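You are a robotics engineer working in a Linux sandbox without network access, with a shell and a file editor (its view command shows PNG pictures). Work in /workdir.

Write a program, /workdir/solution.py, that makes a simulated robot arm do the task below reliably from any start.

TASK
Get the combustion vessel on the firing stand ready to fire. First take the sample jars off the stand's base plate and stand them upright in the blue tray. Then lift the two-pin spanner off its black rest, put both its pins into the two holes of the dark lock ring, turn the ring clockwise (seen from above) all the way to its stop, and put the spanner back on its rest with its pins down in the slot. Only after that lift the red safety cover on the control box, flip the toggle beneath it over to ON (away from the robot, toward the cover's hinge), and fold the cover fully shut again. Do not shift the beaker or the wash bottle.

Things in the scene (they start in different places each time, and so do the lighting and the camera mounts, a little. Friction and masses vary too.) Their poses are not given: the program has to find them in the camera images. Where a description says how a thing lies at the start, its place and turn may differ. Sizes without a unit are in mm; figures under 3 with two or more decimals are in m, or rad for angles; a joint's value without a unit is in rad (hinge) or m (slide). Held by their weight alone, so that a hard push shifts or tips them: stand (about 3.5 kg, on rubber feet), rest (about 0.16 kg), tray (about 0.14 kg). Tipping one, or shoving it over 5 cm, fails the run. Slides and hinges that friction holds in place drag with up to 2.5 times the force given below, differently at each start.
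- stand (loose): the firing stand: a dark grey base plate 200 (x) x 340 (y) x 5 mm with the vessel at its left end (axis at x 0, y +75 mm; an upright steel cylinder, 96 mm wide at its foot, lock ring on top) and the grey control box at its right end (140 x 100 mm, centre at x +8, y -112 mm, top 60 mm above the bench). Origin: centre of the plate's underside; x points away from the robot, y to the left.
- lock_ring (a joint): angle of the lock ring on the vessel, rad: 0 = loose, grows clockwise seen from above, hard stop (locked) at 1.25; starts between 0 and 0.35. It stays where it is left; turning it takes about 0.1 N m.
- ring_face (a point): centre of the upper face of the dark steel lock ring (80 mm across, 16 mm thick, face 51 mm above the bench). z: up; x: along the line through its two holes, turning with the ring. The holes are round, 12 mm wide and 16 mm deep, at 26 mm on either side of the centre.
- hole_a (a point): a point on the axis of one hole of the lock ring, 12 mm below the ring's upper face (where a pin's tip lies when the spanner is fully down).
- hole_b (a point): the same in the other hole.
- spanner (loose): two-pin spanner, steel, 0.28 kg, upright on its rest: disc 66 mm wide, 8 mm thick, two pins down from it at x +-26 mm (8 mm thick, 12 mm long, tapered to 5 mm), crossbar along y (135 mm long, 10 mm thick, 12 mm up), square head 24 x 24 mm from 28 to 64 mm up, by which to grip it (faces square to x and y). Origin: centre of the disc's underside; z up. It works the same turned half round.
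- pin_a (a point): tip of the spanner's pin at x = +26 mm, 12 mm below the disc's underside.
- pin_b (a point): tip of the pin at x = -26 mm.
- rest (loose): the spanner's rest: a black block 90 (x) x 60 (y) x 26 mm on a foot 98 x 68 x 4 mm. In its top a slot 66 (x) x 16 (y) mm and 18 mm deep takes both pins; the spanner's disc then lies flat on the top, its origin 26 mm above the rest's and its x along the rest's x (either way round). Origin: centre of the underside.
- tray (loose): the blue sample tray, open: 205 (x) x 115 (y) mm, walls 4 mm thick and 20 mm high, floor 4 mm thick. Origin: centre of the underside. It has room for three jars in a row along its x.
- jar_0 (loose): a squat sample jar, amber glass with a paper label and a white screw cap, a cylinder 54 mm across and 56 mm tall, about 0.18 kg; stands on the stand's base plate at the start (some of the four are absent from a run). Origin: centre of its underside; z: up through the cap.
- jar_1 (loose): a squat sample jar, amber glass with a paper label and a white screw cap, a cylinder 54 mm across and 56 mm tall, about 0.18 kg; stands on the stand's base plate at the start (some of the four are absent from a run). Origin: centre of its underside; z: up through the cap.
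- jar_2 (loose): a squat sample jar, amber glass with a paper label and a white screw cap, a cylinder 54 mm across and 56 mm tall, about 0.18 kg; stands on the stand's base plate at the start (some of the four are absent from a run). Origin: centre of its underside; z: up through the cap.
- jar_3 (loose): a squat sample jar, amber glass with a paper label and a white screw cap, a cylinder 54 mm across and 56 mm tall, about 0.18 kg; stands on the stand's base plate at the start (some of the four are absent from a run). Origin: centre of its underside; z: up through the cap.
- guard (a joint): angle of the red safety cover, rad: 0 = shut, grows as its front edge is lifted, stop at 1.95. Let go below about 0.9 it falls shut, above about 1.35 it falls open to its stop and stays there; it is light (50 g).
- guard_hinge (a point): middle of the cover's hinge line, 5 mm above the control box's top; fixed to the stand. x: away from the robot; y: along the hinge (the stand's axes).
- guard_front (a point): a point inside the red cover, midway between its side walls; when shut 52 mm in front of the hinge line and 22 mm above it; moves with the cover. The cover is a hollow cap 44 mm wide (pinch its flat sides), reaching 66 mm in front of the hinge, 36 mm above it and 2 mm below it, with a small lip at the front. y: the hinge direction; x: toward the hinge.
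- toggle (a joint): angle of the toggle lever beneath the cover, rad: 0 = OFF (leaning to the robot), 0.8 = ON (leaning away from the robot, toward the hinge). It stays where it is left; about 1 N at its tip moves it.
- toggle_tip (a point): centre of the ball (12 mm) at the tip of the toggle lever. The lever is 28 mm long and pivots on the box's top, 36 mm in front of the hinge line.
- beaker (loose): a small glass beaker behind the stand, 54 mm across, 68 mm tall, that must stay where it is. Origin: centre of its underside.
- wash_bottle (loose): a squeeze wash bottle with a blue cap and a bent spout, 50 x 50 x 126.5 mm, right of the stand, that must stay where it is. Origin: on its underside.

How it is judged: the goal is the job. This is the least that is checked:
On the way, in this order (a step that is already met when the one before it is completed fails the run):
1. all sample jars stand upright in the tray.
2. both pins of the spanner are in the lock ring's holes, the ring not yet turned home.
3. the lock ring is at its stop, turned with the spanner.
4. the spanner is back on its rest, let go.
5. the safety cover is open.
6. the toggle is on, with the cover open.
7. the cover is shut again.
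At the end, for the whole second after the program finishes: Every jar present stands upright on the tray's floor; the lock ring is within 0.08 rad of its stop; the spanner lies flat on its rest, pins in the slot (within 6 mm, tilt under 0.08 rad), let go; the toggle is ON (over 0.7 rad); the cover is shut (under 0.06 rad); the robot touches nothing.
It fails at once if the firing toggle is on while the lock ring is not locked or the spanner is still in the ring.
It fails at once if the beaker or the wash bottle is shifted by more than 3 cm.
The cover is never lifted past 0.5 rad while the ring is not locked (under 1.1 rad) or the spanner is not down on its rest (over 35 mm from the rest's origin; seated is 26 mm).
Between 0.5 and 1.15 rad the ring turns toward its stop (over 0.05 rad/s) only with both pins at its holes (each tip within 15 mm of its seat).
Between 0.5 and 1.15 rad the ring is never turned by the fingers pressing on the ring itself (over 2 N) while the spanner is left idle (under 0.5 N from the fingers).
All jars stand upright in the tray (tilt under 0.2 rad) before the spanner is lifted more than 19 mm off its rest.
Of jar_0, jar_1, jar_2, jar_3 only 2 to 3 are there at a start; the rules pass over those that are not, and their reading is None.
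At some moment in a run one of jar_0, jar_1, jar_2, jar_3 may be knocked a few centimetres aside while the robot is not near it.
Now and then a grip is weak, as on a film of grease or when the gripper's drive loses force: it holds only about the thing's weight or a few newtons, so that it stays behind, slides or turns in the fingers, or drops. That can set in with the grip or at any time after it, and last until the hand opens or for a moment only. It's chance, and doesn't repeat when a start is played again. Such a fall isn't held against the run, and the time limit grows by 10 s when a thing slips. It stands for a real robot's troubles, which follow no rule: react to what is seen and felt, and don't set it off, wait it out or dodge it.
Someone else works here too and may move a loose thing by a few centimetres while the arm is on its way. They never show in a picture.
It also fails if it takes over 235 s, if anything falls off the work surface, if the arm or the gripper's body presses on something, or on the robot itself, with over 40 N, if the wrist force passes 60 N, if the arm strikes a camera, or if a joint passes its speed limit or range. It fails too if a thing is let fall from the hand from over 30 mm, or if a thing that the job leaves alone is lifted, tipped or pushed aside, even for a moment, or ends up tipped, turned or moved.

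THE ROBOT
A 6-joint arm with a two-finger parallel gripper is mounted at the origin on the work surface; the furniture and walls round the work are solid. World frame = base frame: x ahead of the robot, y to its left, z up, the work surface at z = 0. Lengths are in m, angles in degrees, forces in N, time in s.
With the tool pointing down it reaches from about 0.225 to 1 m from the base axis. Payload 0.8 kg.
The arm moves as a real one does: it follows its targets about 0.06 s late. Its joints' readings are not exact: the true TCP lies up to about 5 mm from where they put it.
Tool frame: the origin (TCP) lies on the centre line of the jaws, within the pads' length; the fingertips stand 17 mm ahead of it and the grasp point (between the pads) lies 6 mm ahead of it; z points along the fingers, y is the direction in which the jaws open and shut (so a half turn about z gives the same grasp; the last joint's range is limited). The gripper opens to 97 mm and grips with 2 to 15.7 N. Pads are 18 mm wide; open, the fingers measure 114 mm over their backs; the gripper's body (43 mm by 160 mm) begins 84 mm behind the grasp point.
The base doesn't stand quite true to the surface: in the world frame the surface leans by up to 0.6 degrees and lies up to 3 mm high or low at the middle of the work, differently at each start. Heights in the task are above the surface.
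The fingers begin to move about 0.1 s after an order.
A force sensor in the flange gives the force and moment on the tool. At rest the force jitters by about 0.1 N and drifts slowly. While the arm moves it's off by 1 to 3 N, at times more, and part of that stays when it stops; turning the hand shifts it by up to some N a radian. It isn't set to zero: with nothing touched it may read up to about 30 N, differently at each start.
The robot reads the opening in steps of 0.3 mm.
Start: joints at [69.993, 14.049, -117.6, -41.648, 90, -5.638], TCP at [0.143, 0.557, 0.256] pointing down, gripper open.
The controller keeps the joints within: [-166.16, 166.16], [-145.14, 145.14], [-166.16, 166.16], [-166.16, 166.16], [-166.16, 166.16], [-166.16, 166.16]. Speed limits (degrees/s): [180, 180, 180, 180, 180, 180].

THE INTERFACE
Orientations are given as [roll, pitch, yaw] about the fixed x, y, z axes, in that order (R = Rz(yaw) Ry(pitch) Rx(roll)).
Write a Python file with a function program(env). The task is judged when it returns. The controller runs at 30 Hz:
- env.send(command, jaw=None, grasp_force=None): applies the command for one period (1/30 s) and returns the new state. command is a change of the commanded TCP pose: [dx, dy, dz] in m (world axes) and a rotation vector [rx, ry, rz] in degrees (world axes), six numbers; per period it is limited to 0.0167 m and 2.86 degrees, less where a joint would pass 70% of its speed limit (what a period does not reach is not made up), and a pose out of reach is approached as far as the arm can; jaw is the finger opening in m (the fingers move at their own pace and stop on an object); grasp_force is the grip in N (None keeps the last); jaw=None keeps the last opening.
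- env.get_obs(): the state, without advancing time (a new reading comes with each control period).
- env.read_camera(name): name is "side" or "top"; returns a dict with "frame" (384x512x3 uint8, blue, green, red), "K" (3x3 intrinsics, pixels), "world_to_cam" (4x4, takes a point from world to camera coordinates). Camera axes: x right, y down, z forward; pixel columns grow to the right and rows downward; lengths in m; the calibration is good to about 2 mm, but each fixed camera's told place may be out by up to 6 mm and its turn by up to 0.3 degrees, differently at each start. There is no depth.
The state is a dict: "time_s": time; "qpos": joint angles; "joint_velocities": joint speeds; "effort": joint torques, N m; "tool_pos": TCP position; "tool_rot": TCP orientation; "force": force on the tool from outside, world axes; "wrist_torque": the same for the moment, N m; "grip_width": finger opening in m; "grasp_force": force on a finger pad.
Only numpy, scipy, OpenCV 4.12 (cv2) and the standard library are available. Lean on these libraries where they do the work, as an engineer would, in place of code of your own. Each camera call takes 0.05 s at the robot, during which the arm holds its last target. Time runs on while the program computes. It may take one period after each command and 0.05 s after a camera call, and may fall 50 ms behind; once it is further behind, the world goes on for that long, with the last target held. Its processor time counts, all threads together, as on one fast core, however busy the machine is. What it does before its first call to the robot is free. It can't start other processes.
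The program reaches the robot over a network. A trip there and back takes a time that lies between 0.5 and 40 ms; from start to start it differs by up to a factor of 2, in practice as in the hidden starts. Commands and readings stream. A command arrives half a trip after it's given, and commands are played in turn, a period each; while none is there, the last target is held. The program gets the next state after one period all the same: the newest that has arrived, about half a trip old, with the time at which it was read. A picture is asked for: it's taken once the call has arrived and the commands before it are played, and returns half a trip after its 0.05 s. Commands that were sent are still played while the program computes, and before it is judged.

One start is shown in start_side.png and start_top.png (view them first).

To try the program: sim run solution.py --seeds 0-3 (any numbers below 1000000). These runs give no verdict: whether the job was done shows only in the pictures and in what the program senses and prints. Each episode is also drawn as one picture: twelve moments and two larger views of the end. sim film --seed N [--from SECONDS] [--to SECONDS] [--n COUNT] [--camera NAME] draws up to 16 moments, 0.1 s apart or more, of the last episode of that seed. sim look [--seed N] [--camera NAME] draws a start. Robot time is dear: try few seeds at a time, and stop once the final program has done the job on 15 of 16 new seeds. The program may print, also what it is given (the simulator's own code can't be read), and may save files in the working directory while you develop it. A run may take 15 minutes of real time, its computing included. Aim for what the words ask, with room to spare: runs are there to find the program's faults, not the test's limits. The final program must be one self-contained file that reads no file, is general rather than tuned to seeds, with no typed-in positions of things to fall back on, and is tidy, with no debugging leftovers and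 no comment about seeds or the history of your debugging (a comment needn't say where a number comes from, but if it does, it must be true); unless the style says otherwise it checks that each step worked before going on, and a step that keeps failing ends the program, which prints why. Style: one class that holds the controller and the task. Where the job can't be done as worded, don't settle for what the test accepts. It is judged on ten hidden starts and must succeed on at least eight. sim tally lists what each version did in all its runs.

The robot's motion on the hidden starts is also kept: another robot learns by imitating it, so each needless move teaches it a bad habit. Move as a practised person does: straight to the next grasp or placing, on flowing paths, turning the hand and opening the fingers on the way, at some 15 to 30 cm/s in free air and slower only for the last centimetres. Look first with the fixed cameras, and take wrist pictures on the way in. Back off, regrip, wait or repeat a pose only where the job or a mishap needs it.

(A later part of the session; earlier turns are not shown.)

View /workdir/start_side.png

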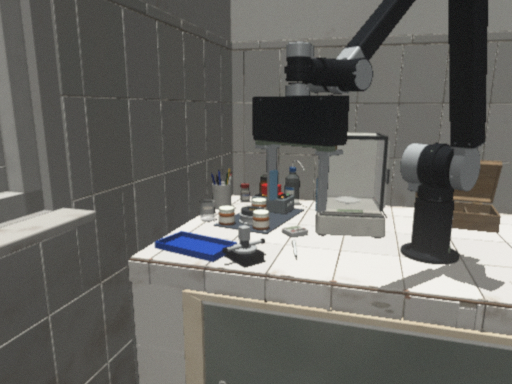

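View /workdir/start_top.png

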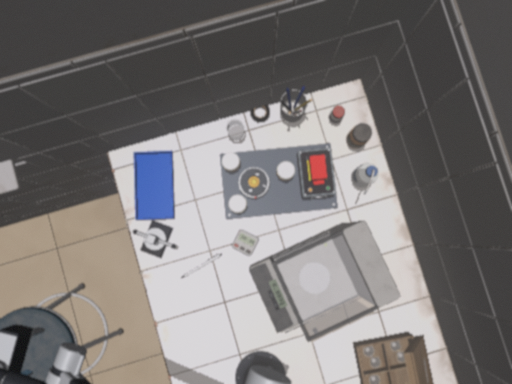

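```bash
cd /workdir; cat > explore.py <<'E'
import numpy as np, pickle, time
from scipy.spatial.transform import Rotation as R
def program(env):
    o=env.get_obs(); log=[]; pics=[]
    p=o['tool_pos'].copy(); r=R.from_euler('xyz',o['tool_rot'],degrees=True)
    def go(q,yaw,T,jaw=None,pitch=0):
        nonlocal p,r,o
        q=np.array(q); r1=R.from_euler('xyz',[180,pitch,yaw],degrees=True); rv=(r1*r.inv()).as_rotvec(degrees=True); n=int(T*30)
        s=np.linspace(0,1,n+1); s=10*s**3-15*s**4+6*s**5
        for i,d in enumerate(np.diff(s)):
            o=env.send(np.r_[(q-p)*d,rv*d],jaw=jaw); log.append((o,p+(q-p)*s[i+1]))
        p,r=q,r1
        for i in range(12):
            o=env.send(np.zeros(6)); log.append((o,p))
        pics.append((o,env.read_camera('top'),env.read_camera('side')))
    go(p,75,.1)
    go([.3,.4,.22],60,1.2)
    go([.45,.3,.16],0,1.5)
    go([.6,.3,.16],90,1.5)
    go([.55,.15,.16],0,1.5,.06)
    go([.6,.03,.14],0,1.2,.024)
    go([.6,.03,.14],90,1.2)
    go([.6,.03,.14],45,1.2,.097)
    go([.6,-.15,.16],0,1.5,0)
    pickle.dump((log,pics),open('data/ex.pkl','wb'))
E
sim run explore.py --seeds 0; python3 -c "
import cv2,pickle,numpy as np
np.set_printoptions(precision=4,suppress=True,linewidth=200)
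log,P=pickle.load(open('data/ex.pkl','rb'))
for k,n in ((1,'t'),(2,'s')):
    cv2.imwrite(n+'.png',cv2.resize(np.vstack([np.hstack([p[k]['frame'] for p in P[i:i+3]]) for i in (0,3,6)]),None,fx=1.3,fy=1.3))
for o,c in log[::3]: print('%.3f'%o['time_s'],(o['tool_pos']-c)*1000,o['tool_rot'].round(2),o['force'].round(2),o['wrist_torque'].round(3),o['grip_width'],o['grasp_force'])
for p in P: print(p[0]['qpos'])
"
```

View /workdir/t.png

View /workdir/s.png

```text
seed 0: ran (16.85 s)
  peaks (forces smoothed over 0.04 s; joint_speed as a share of its limit): {'wrist_N': 0.73, 'joint_speed': 0.51}
seed 0 drawn, picture: /workdir/pics/film_17_0.png
1 run
0.033 [0.0014 0.0025 0.003 ] [-179.99    0.11   75.63] [  8.88  16.78 -28.02] [ 0.428 -0.529 -0.19 ] 0.09653400000000001 0.0
0.133 [0.0271 0.0812 0.0446] [-179.99    0.09   75.22] [  8.56  16.35 -28.03] [ 0.411 -0.525 -0.175] 0.09653400000000001 0.0
0.233 [0.1374 0.4046 0.3161] [180.    -0.01  75.05] [  8.19  16.56 -28.2 ] [ 0.424 -0.503 -0.18 ] 0.09653400000000001 0.0
0.333 [0.1714 0.51   0.3928] [180.    -0.04  75.03] [  8.24  16.51 -28.1 ] [ 0.423 -0.516 -0.179] 0.09653400000000001 0.0
0.433 [0.1986 0.5841 0.4644] [179.99  -0.07  75.02] [  8.3   16.33 -28.03] [ 0.416 -0.511 -0.175] 0.09653400000000001 0.0
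0.650 [0.1962 0.6775 0.5366] [179.99  -0.09  75.01] [  8.36  16.37 -28.02] [ 0.412 -0.51  -0.165] 0.09653400000000001 0.0
0.750 [-1.5487  2.5558  0.9874] [179.99  -0.12  75.01] [  8.34  16.32 -27.88] [ 0.419 -0.512 -0.172] 0.09653400000000001 0.0
0.850 [-5.3876  7.8471  2.4954] [179.98  -0.27  74.7 ] [  8.32  16.65 -27.6 ] [ 0.466 -0.499 -0.169] 0.09653400000000001 0.0
0.950 [-9.2947 11.1739  3.0243] [179.98  -0.23  73.87] [  7.43  16.58 -28.59] [ 0.467 -0.467 -0.172] 0.09653400000000001 0.0
1.050 [-12.4911  13.6679   3.5208] [179.99  -0.18  72.41] [  8.32  17.55 -27.68] [ 0.454 -0.497 -0.169] 0.09653400000000001 0.0
1.150 [-14.5846  15.8108   4.1927] [179.98  -0.19  70.45] [  9.51  17.25 -27.97] [ 0.419 -0.502 -0.181] 0.09653400000000001 0.0
1.250 [-15.2244  16.4233   4.4507] [179.98  -0.19  68.18] [  8.67  16.95 -27.79] [ 0.398 -0.512 -0.177] 0.09653400000000001 0.0
1.350 [-14.2129  15.344    4.2859] [179.97  -0.18  65.83] [  8.84  17.93 -30.15] [ 0.371 -0.525 -0.18 ] 0.09653400000000001 0.0
1.450 [-11.6855  12.7296   3.7078] [179.97  -0.16  63.64] [  9.85  14.83 -28.25] [ 0.362 -0.541 -0.179] 0.09653400000000001 0.0
1.550 [-8.046   9.0692  2.8253] [179.97  -0.14  61.85] [ 10.17  17.05 -27.85] [ 0.349 -0.561 -0.178] 0.09653400000000001 0.0
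1.650 [-3.9979  5.0746  2.045 ] [179.96  -0.14  60.62] [ 10.99  16.95 -27.44] [ 0.341 -0.573 -0.188] 0.09653400000000001 0.0
1.750 [-0.6992  1.8044  1.5704] [179.96  -0.17  60.03] [ 10.83  16.74 -28.66] [ 0.344 -0.549 -0.18 ] 0.09653400000000001 0.0
1.850 [0.5375 0.5176 1.3403] [179.96  -0.18  59.93] [ 10.67  16.54 -28.2 ] [ 0.361 -0.545 -0.174] 0.09653400000000001 0.0
1.950 [0.5275 0.5082 1.322 ] [179.96  -0.18  59.95] [ 10.58  16.54 -28.06] [ 0.365 -0.536 -0.18 ] 0.09653400000000001 0.0
2.050 [0.5269 0.4996 1.3107] [179.96  -0.18  59.96] [ 10.42  16.36 -28.33] [ 0.365 -0.533 -0.171] 0.09653400000000001 0.0
2.150 [0.5425 0.5025 1.3333] [179.96  -0.18  59.97] [ 10.4   16.6  -28.39] [ 0.372 -0.539 -0.18 ] 0.09653400000000001 0.0
2.367 [0.5035 0.5205 1.327 ] [179.96  -0.18  59.98] [ 10.19  16.69 -28.37] [ 0.372 -0.538 -0.18 ] 0.09653400000000001 0.0
2.467 [-0.679   0.8139  1.3575] [179.97  -0.14  59.97] [ 10.45  16.69 -28.12] [ 0.366 -0.533 -0.177] 0.09653400000000001 0.0
2.567 [-3.0191  2.3882  2.8027] [179.95  -0.24  59.38] [ 10.31  16.4  -27.75] [ 0.376 -0.53  -0.176] 0.09653400000000001 0.0
2.667 [-5.0879  4.1806  5.4176] [179.91  -0.45  57.37] [ 10.06  16.63 -27.97] [ 0.367 -0.509 -0.177] 0.09653400000000001 0.0
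2.767 [-7.2782  5.7334  6.5122] [179.93  -0.47  53.93] [ 11.69  17.88 -29.07] [ 0.343 -0.502 -0.169] 0.09653400000000001 0.0
2.867 [-9.325   7.1012  7.2701] [179.95  -0.47  49.02] [ 11.25  14.85 -27.43] [ 0.315 -0.498 -0.175] 0.09653400000000001 0.0
2.967 [-10.8398   8.1082   7.8462] [179.99  -0.46  42.85] [ 12.53  15.97 -26.82] [ 0.288 -0.516 -0.178] 0.09653400000000001 0.0
3.067 [-12.3438   8.01     7.3851] [-179.98   -0.34   35.81] [ 12.41  15.45 -27.35] [ 0.235 -0.522 -0.158] 0.09653400000000001 0.0
3.167 [-14.2765   6.5388   5.5456] [-179.99   -0.06   28.37] [ 12.51  13.64 -28.85] [ 0.212 -0.511 -0.16 ] 0.09653400000000001 0.0
3.267 [-14.9524   5.0545   3.8607] [179.96   0.16  21.04] [ 14.09  12.48 -26.99] [ 0.169 -0.479 -0.147] 0.09653400000000001 0.0
3.367 [-13.4023   4.1539   3.248 ] [179.95   0.17  14.36] [ 13.97  10.54 -28.25] [ 0.139 -0.479 -0.13 ] 0.09653400000000001 0.0
3.467 [-11.2803   2.8582   2.3915] [179.93   0.18   8.74] [ 14.06  11.31 -28.05] [ 0.131 -0.448 -0.125] 0.09653400000000001 0.0
3.567 [-8.9377  1.3329  1.3971] [179.91   0.19   4.5 ] [ 14.45   9.24 -28.16] [ 0.102 -0.438 -0.122] 0.09653400000000001 0.0
3.667 [-6.6553 -0.1371  0.4415] [179.9    0.2    1.77] [ 13.93  10.19 -28.32] [ 0.102 -0.427 -0.111] 0.09653400000000001 0.0
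3.767 [-3.7923 -0.6498  0.211 ] [179.94   0.11   0.41] [ 14.45   9.74 -27.87] [ 0.083 -0.42  -0.104] 0.09653400000000001 0.0
3.867 [-1.7823 -0.2892  0.4557] [180.     0.01   0.05] [ 14.32   9.91 -28.21] [ 0.081 -0.398 -0.103] 0.09653400000000001 0.0
3.967 [-1.0153  0.1225  0.7384] [-179.98   -0.05    0.02] [ 13.94  10.03 -28.24] [ 0.094 -0.399 -0.1  ] 0.09653400000000001 0.0
4.067 [-0.5418  0.2422  0.8077] [-179.99   -0.08    0.01] [ 14.    10.34 -27.61] [ 0.098 -0.401 -0.093] 0.09653400000000001 0.0
4.167 [-0.2758  0.3676  0.7807] [-179.99   -0.09    0.01] [ 13.96  10.07 -28.08] [ 0.1   -0.404 -0.101] 0.09653400000000001 0.0
4.383 [-0.0084  0.4269  0.7241] [179.99  -0.11   0.01] [ 14.14  10.05 -28.27] [ 0.09  -0.398 -0.104] 0.09653400000000001 0.0
4.483 [-0.7255  0.5443  0.7639] [180.    -0.12   0.01] [ 14.06  10.27 -28.25] [ 0.096 -0.403 -0.118] 0.09653400000000001 0.0
4.583 [-2.3299  0.7762  1.0255] [-179.96   -0.2     1.23] [ 14.2    9.99 -28.3 ] [ 0.085 -0.397 -0.106] 0.09653400000000001 0.0
4.683 [-4.2833  0.9432  1.3774] [-179.93   -0.3     4.21] [ 13.35   8.86 -27.41] [ 0.099 -0.396 -0.111] 0.09653400000000001 0.0
4.783 [-6.6958  0.8876  1.3657] [-179.96   -0.3     9.39] [ 13.09  10.52 -28.38] [ 0.124 -0.41  -0.117] 0.09653400000000001 0.0
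4.883 [-8.7289  0.8615  1.3864] [180.    -0.31  16.75] [ 14.21  11.01 -27.17] [ 0.161 -0.453 -0.124] 0.09653400000000001 0.0
4.983 [-10.1698   0.8051   1.3876] [179.94  -0.31  25.22] [ 14.67  12.76 -26.98] [ 0.165 -0.486 -0.133] 0.09653400000000001 0.0
5.083 [-10.8613   0.7495   1.3618] [179.9  -0.3  33.8] [ 12.57  13.97 -29.79] [ 0.252 -0.498 -0.148] 0.09653400000000001 0.0
5.183 [-10.7166   0.6672   1.3345] [179.85  -0.28  42.38] [ 11.68  12.34 -29.12] [ 0.244 -0.504 -0.143] 0.09653400000000001 0.0
5.283 [-9.7662  0.5881  1.281 ] [179.81  -0.25  50.96] [ 12.07  14.58 -28.68] [ 0.317 -0.524 -0.157] 0.09653400000000001 0.0
5.383 [-8.0964  0.4888  1.2283] [179.77  -0.21  59.55] [  9.98  16.76 -28.25] [ 0.367 -0.544 -0.161] 0.09653400000000001 0.0
5.483 [-5.9106  0.4109  1.1666] [179.75  -0.17  67.68] [  8.82  15.42 -27.96] [ 0.387 -0.536 -0.166] 0.09653400000000001 0.0
5.583 [-3.4808  0.3535  1.106 ] [179.73  -0.14  73.98] [  7.86  16.74 -27.36] [ 0.424 -0.516 -0.157] 0.09653400000000001 0.0
5.683 [-1.1944  0.3378  1.0567] [179.73  -0.11  78.04] [  8.56  17.25 -27.3 ] [ 0.435 -0.518 -0.167] 0.09653400000000001 0.0
5.783 [0.4924 0.295  1.0192] [179.74  -0.09  80.04] [  7.88  16.37 -27.71] [ 0.457 -0.51  -0.163] 0.09653400000000001 0.0
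5.883 [0.7164 0.3215 0.8553] [179.83  -0.09  80.63] [  7.68  16.81 -27.8 ] [ 0.461 -0.504 -0.175] 0.09653400000000001 0.0
5.983 [0.5025 0.3676 0.7139] [179.9   -0.09  80.7 ] [  7.59  16.94 -27.96] [ 0.467 -0.494 -0.177] 0.09653400000000001 0.0
6.083 [0.373  0.4023 0.6273] [179.94  -0.1   80.72] [  7.69  17.23 -28.32] [ 0.478 -0.511 -0.176] 0.09653400000000001 0.0
6.183 [0.2988 0.4319 0.6134] [179.96  -0.1   80.73] [  7.64  17.05 -28.1 ] [ 0.463 -0.504 -0.187] 0.09653400000000001 0.0
6.400 [0.2174 0.4671 0.5242] [179.99  -0.1   80.74] [  7.74  16.95 -28.29] [ 0.451 -0.512 -0.184] 0.09653400000000001 0.0
6.500 [0.4989 1.3804 0.5156] [179.99  -0.1   80.74] [  7.81  17.26 -28.18] [ 0.467 -0.512 -0.185] 0.095496 0.0
6.600 [2.2663 3.6598 0.4964] [180.    -0.11  79.59] [  7.45  16.7  -28.12] [ 0.464 -0.5   -0.173] 0.084078 0.0
6.700 [ 4.4872  6.4946 -0.7732] [-179.93   -0.07   76.63] [ 10.27  17.41 -27.25] [ 0.48  -0.548 -0.187] 0.069546 0.0
6.800 [ 5.1167  8.7991 -1.9898] [-179.85    0.     71.47] [  8.81  16.88 -28.61] [ 0.461 -0.54  -0.19 ] 0.061242000000000005 0.0
6.900 [ 5.8379 10.8467 -1.9961] [-179.86    0.02   64.12] [  9.38  16.79 -25.73] [ 0.406 -0.555 -0.192] 0.060204 0.0
7.000 [ 6.3833 12.3393 -1.8713] [-179.87    0.02   55.65] [ 11.11  16.54 -27.48] [ 0.36  -0.561 -0.188] 0.059858 0.0
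7.100 [ 6.6609 13.0663 -1.7374] [-179.88    0.03   47.06] [ 12.53  16.29 -26.85] [ 0.314 -0.547 -0.179] 0.059858 0.0
7.200 [ 6.6567 12.9276 -1.6393] [-179.88    0.05   38.45] [ 12.08  14.91 -27.6 ] [ 0.267 -0.547 -0.177] 0.059858 0.0
7.300 [ 6.3966 11.9768 -1.5044] [-179.89    0.06   29.84] [ 13.34  13.76 -28.62] [ 0.198 -0.532 -0.162] 0.059858 0.0
7.400 [ 5.9015 10.3244 -1.4056] [-179.9     0.07   21.22] [ 13.55  13.45 -26.41] [ 0.155 -0.494 -0.138] 0.059858 0.0
7.500 [ 5.1963  8.1465 -1.3361] [-179.91    0.09   13.05] [ 14.09  12.23 -27.66] [ 0.134 -0.476 -0.15 ] 0.059858 0.0
7.600 [ 4.4455  5.7273 -1.2685] [-179.92    0.1     6.73] [ 14.65  11.33 -28.77] [ 0.105 -0.459 -0.133] 0.059858 0.0
7.700 [ 3.7006  3.4176 -1.2492] [-179.92    0.11    2.65] [ 14.47  11.   -28.79] [ 0.109 -0.445 -0.117] 0.059858 0.0
7.800 [ 3.1048  1.6732 -1.1542] [-179.92    0.09    0.64] [ 14.99  10.84 -28.03] [ 0.094 -0.433 -0.112] 0.059858 0.0
7.900 [ 2.0396  0.8869 -0.7718] [-179.93    0.04    0.08] [ 14.82  10.75 -27.86] [ 0.096 -0.437 -0.113] 0.059858 0.0
8.000 [ 1.3415  0.6491 -0.1486] [-179.96   -0.02    0.02] [ 14.59  10.25 -28.06] [ 0.095 -0.434 -0.104] 0.059858 0.0
8.100 [0.8788 0.4915 0.2998] [-179.98   -0.06    0.  ] [ 15.17  10.66 -27.91] [ 0.094 -0.432 -0.108] 0.059858 0.0
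8.200 [0.592  0.3874 0.5822] [-179.99   -0.09   -0.01] [ 14.92  10.31 -28.13] [ 0.093 -0.434 -0.112] 0.059858 0.0
8.417 [0.3008 0.3128 0.753 ] [180.    -0.11  -0.02] [ 14.77  10.22 -27.94] [ 0.095 -0.427 -0.099] 0.059858 0.0
8.517 [-0.2711  1.6608  0.9911] [180.    -0.12  -0.02] [ 14.61  10.3  -28.11] [ 0.105 -0.43  -0.111] 0.058820000000000004 0.0
8.617 [-1.6389  4.5951  1.9654] [-179.99   -0.16   -0.05] [ 14.51   9.6  -28.52] [ 0.117 -0.41  -0.103] 0.047402 0.0
8.717 [-3.5133  7.432   3.8739] [-179.98   -0.27    0.03] [ 14.73  10.39 -27.1 ] [ 0.116 -0.419 -0.104] 0.033216 0.0
8.817 [-6.1759  9.5292  4.4024] [-179.99   -0.22    0.04] [ 14.03  11.18 -28.98] [ 0.13  -0.395 -0.089] 0.025258 0.0
8.917 [-7.2172 10.827   3.2897] [179.98  -0.06   0.02] [ 13.67  10.55 -27.08] [ 0.106 -0.408 -0.095] 0.024220000000000002 0.0
9.017 [-6.7971 11.1533  2.9047] [179.98  -0.04  -0.03] [ 14.11  10.22 -27.46] [ 0.105 -0.407 -0.104] 0.023874 0.0
9.117 [-6.4907 10.2952  2.6254] [179.98  -0.02  -0.08] [ 13.69   9.53 -27.15] [ 0.1   -0.424 -0.105] 0.023874 0.0
9.217 [-5.5635  8.3086  2.2357] [179.97  -0.02  -0.11] [ 13.78   8.99 -29.01] [ 0.1   -0.413 -0.1  ] 0.023874 0.0
9.317 [-3.6162  5.6462  1.8071] [179.97  -0.06  -0.11] [ 14.68  10.16 -28.37] [ 0.087 -0.43  -0.094] 0.023874 0.0
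9.417 [-1.7566  2.8231  1.2433] [179.97  -0.1   -0.11] [ 14.48   9.69 -27.6 ] [ 0.069 -0.42  -0.1  ] 0.023874 0.0
9.517 [-0.4554  0.6796  0.8102] [179.97  -0.12  -0.08] [ 14.36  10.08 -28.44] [ 0.073 -0.438 -0.104] 0.023874 0.0
9.617 [0.0642 0.0182 0.7305] [179.97  -0.13  -0.04] [ 14.47  10.27 -27.88] [ 0.097 -0.416 -0.101] 0.023874 0.0
9.717 [0.0984 0.0249 0.7551] [179.97  -0.14  -0.03] [ 14.09  10.11 -28.02] [ 0.094 -0.406 -0.101] 0.023874 0.0
9.817 [0.0886 0.0191 0.7497] [179.97  -0.14  -0.03] [ 14.26  10.2  -28.03] [ 0.087 -0.408 -0.107] 0.023874 0.0
9.917 [0.0819 0.0206 0.7466] [179.97  -0.14  -0.03] [ 14.22  10.16 -27.89] [ 0.089 -0.413 -0.1  ] 0.023874 0.0
10.133 [0.0993 0.0074 0.7613] [179.97  -0.14  -0.03] [ 14.35   9.94 -27.95] [ 0.092 -0.409 -0.108] 0.023874 0.0
10.233 [0.0876 0.0144 0.7446] [179.97  -0.13   0.28] [ 13.84  10.34 -27.9 ] [ 0.085 -0.41  -0.103] 0.023874 0.0
10.333 [0.088  0.0261 0.7521] [179.97  -0.13   2.41] [ 14.75  10.5  -28.39] [ 0.104 -0.432 -0.107] 0.023874 0.0
10.433 [0.0861 0.0216 0.7447] [179.95  -0.13   7.66] [ 14.71  11.57 -28.03] [ 0.116 -0.439 -0.115] 0.023874 0.0
10.533 [0.0914 0.0172 0.7572] [179.93  -0.12  15.69] [ 14.51  11.86 -27.4 ] [ 0.147 -0.47  -0.127] 0.023874 0.0
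10.633 [0.087  0.0227 0.7485] [179.92  -0.11  24.25] [ 14.66  11.78 -27.91] [ 0.167 -0.506 -0.138] 0.023874 0.0
10.733 [0.1176 0.0098 0.7618] [179.9   -0.1   32.85] [ 13.23  13.48 -28.19] [ 0.24  -0.489 -0.144] 0.023874 0.0
10.833 [0.6455 0.004  1.1398] [179.85  -0.13  41.45] [ 11.75  14.51 -28.58] [ 0.287 -0.531 -0.159] 0.023874 0.0
10.933 [ 0.7803 -0.0166  1.2349] [179.82  -0.11  50.05] [ 11.64  14.78 -28.77] [ 0.31  -0.542 -0.168] 0.023874 0.0
11.033 [ 0.8081 -0.007   1.2468] [179.8   -0.08  58.6 ] [ 10.76  15.57 -27.64] [ 0.367 -0.536 -0.166] 0.023874 0.0
11.133 [ 0.7333 -0.0127  1.183 ] [179.82  -0.05  65.44] [  9.2   16.18 -27.78] [ 0.402 -0.522 -0.167] 0.023874 0.0
11.233 [0.7334 0.0628 1.1762] [179.84  -0.05  69.03] [  8.87  17.41 -28.07] [ 0.407 -0.525 -0.177] 0.023874 0.0
11.333 [0.6416 0.181  1.0981] [179.87  -0.07  70.04] [  8.55  16.76 -28.32] [ 0.415 -0.52  -0.175] 0.023874 0.0
11.433 [0.5652 0.2703 1.0434] [179.9   -0.09  70.13] [  8.89  17.06 -28.31] [ 0.42  -0.518 -0.184] 0.023874 0.0
11.533 [0.5086 0.3273 0.9856] [179.92  -0.1   70.13] [  8.71  16.79 -27.98] [ 0.408 -0.519 -0.183] 0.023874 0.0
11.633 [0.4757 0.3722 0.9742] [179.94  -0.11  70.13] [  8.72  16.77 -27.9 ] [ 0.411 -0.531 -0.181] 0.023874 0.0
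11.850 [0.42   0.4089 0.9108] [179.96  -0.12  70.13] [  8.87  16.8  -28.11] [ 0.421 -0.524 -0.184] 0.023874 0.0
11.950 [0.4322 0.4255 0.9237] [179.96  -0.12  70.13] [  9.11  16.82 -28.41] [ 0.418 -0.534 -0.179] 0.024912 0.0
12.050 [0.4363 0.4259 0.947 ] [179.96  -0.12  69.03] [  9.    16.86 -28.69] [ 0.405 -0.534 -0.18 ] 0.036676 0.0
12.150 [0.429  0.4107 0.9352] [179.96  -0.12  66.4 ] [ 10.42  16.44 -28.27] [ 0.39  -0.553 -0.191] 0.050862000000000004 0.0
12.250 [0.4398 0.4242 0.9311] [179.97  -0.12  62.05] [  9.96  17.47 -27.98] [ 0.387 -0.521 -0.18 ] 0.06574 0.0
12.350 [0.4283 0.4343 0.9247] [179.99  -0.13  56.24] [ 11.25  16.77 -28.3 ] [ 0.349 -0.532 -0.184] 0.080618 0.0
12.450 [0.4285 0.426  0.9288] [-180.     -0.13   49.51] [ 10.15  15.84 -27.18] [ 0.309 -0.542 -0.185] 0.09342 0.0
12.550 [0.4254 0.4394 0.9268] [-179.98   -0.13   42.59] [ 11.98  15.98 -27.22] [ 0.267 -0.549 -0.172] 0.096188 0.0
12.650 [0.437  0.4235 0.9352] [-179.97   -0.13   36.23] [ 12.92  14.73 -27.69] [ 0.236 -0.533 -0.164] 0.09653400000000001 0.0
12.750 [0.4315 0.453  0.9273] [-179.96   -0.12   31.08] [ 12.22  13.72 -27.27] [ 0.228 -0.516 -0.163] 0.09653400000000001 0.0
12.850 [0.4126 0.434  0.9156] [-179.95   -0.12   27.58] [ 12.89  13.47 -27.8 ] [ 0.205 -0.509 -0.154] 0.09653400000000001 0.0
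12.950 [0.423  0.4348 0.9244] [-179.95   -0.12   25.76] [ 13.44  12.81 -27.79] [ 0.18  -0.512 -0.152] 0.09653400000000001 0.0
13.050 [0.4315 0.4115 0.9181] [-179.95   -0.12   25.22] [ 13.74  13.   -27.93] [ 0.183 -0.507 -0.154] 0.09653400000000001 0.0
13.150 [0.4304 0.4281 0.9172] [-179.94   -0.12   25.15] [ 13.93  13.1  -27.93] [ 0.18  -0.51  -0.153] 0.09653400000000001 0.0
13.250 [0.4267 0.4273 0.926 ] [-179.95   -0.11   25.13] [ 13.71  13.14 -27.81] [ 0.179 -0.514 -0.148] 0.09653400000000001 0.0
13.350 [0.418  0.4117 0.928 ] [-179.95   -0.11   25.12] [ 13.7   13.1  -27.79] [ 0.185 -0.499 -0.146] 0.09653400000000001 0.0
13.567 [0.6451 0.3197 1.107 ] [180.    -0.16  25.12] [ 13.13  13.42 -27.96] [ 0.188 -0.488 -0.135] 0.09653400000000001 0.0
13.667 [0.6737 1.3662 1.0058] [179.98  -0.16  25.06] [ 13.53  13.34 -28.01] [ 0.192 -0.487 -0.152] 0.095496 0.0
13.767 [0.7107 4.6702 0.5274] [179.99  -0.16  24.62] [ 13.35  13.61 -27.45] [ 0.214 -0.502 -0.154] 0.084078 0.0
13.867 [ 0.9498  7.5768 -0.4143] [179.99  -0.16  23.16] [ 12.81  13.73 -27.79] [ 0.217 -0.484 -0.142] 0.069546 0.0
13.967 [ 1.155   9.9195 -1.951 ] [-179.99   -0.13   20.54] [ 12.86  13.28 -26.38] [ 0.204 -0.5   -0.148] 0.055014 0.0
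14.067 [ 0.5135 12.0745 -4.2534] [-179.92    0.09   16.83] [ 14.5   13.91 -27.02] [ 0.161 -0.488 -0.141] 0.040136 0.0
14.167 [-0.5653 13.8797 -5.5398] [-179.88    0.22   12.2 ] [ 14.25  13.11 -26.81] [ 0.155 -0.484 -0.132] 0.025258 0.0
14.267 [-2.6373 15.1279 -7.097 ] [-179.83    0.45    6.92] [ 14.07   9.82 -28.88] [ 0.124 -0.443 -0.126] 0.01038 0.0
14.367 [-3.2755 15.1437 -7.5855] [-179.87    0.53    1.33] [ 14.01  10.51 -28.22] [ 0.092 -0.437 -0.101] 0.001384 0.0
14.467 [-3.0965 14.1023 -7.3782] [-179.91    0.52   -4.17] [ 15.29   9.95 -27.05] [ 0.072 -0.419 -0.098] 0.000346 0.0
14.567 [-2.9846 12.1572 -7.0824] [-179.95    0.51   -9.19] [ 14.91   8.19 -27.57] [ 0.057 -0.391 -0.098] 0.000346 0.0
14.667 [-2.8635  9.5803 -6.3458] [-179.99    0.46  -13.41] [ 14.26   8.32 -27.74] [ 0.067 -0.383 -0.078] 0.000346 0.0
14.767 [-2.6981  6.6557 -5.376 ] [179.99   0.38 -16.6 ] [ 14.53   8.68 -26.73] [ 0.054 -0.365 -0.074] 0.000346 0.0
14.867 [-2.2596  3.8166 -4.3055] [179.98   0.33 -18.64] [ 13.76   7.22 -29.17] [ 0.03  -0.338 -0.076] 0.000346 0.0
14.967 [-1.3743  1.5501 -3.1558] [179.98   0.23 -19.63] [ 13.84   7.74 -27.75] [ 0.044 -0.335 -0.065] 0.000346 0.0
15.067 [-0.8391  0.7115 -2.045 ] [179.98   0.14 -19.87] [ 13.94   7.84 -27.94] [ 0.053 -0.324 -0.064] 0.000346 0.0
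15.167 [-0.4503  0.5855 -0.7633] [179.98   0.02 -19.88] [ 13.5    7.83 -28.14] [ 0.048 -0.318 -0.061] 0.000346 0.0
15.267 [-0.1801  0.4896  0.0288] [179.98  -0.05 -19.88] [ 14.14   7.48 -28.18] [ 0.04  -0.312 -0.068] 0.000346 0.0
15.367 [-0.031   0.4333  0.4237] [179.98  -0.09 -19.88] [ 14.12   7.49 -28.5 ] [ 0.041 -0.321 -0.063] 0.000346 0.0
[  69.9924   14.0848 -117.639   -41.7976   89.9995   -5.0215]
[  46.6412   10.1739 -129.8555  -50.2141   89.9993  -13.3308]
[  27.758    21.0734 -127.4111  -58.5708   89.9542   27.7477]
[  21.7415   31.2763 -108.0804  -49.4338   90.0703  -58.9964]
[   9.5971   23.3764 -123.1912  -56.6649   89.9903    9.6089]
[  -2.5227   27.9252 -119.4551  -57.5173   89.9773   -2.4905]
[  -2.524    27.9249 -119.3674  -57.3802   90.0921  -72.6556]
[  -2.5234   27.9253 -119.3677  -57.412    90.0997  -27.6448]
[ -19.2333   27.096  -116.1863  -53.3808   89.9803    0.6509]
```

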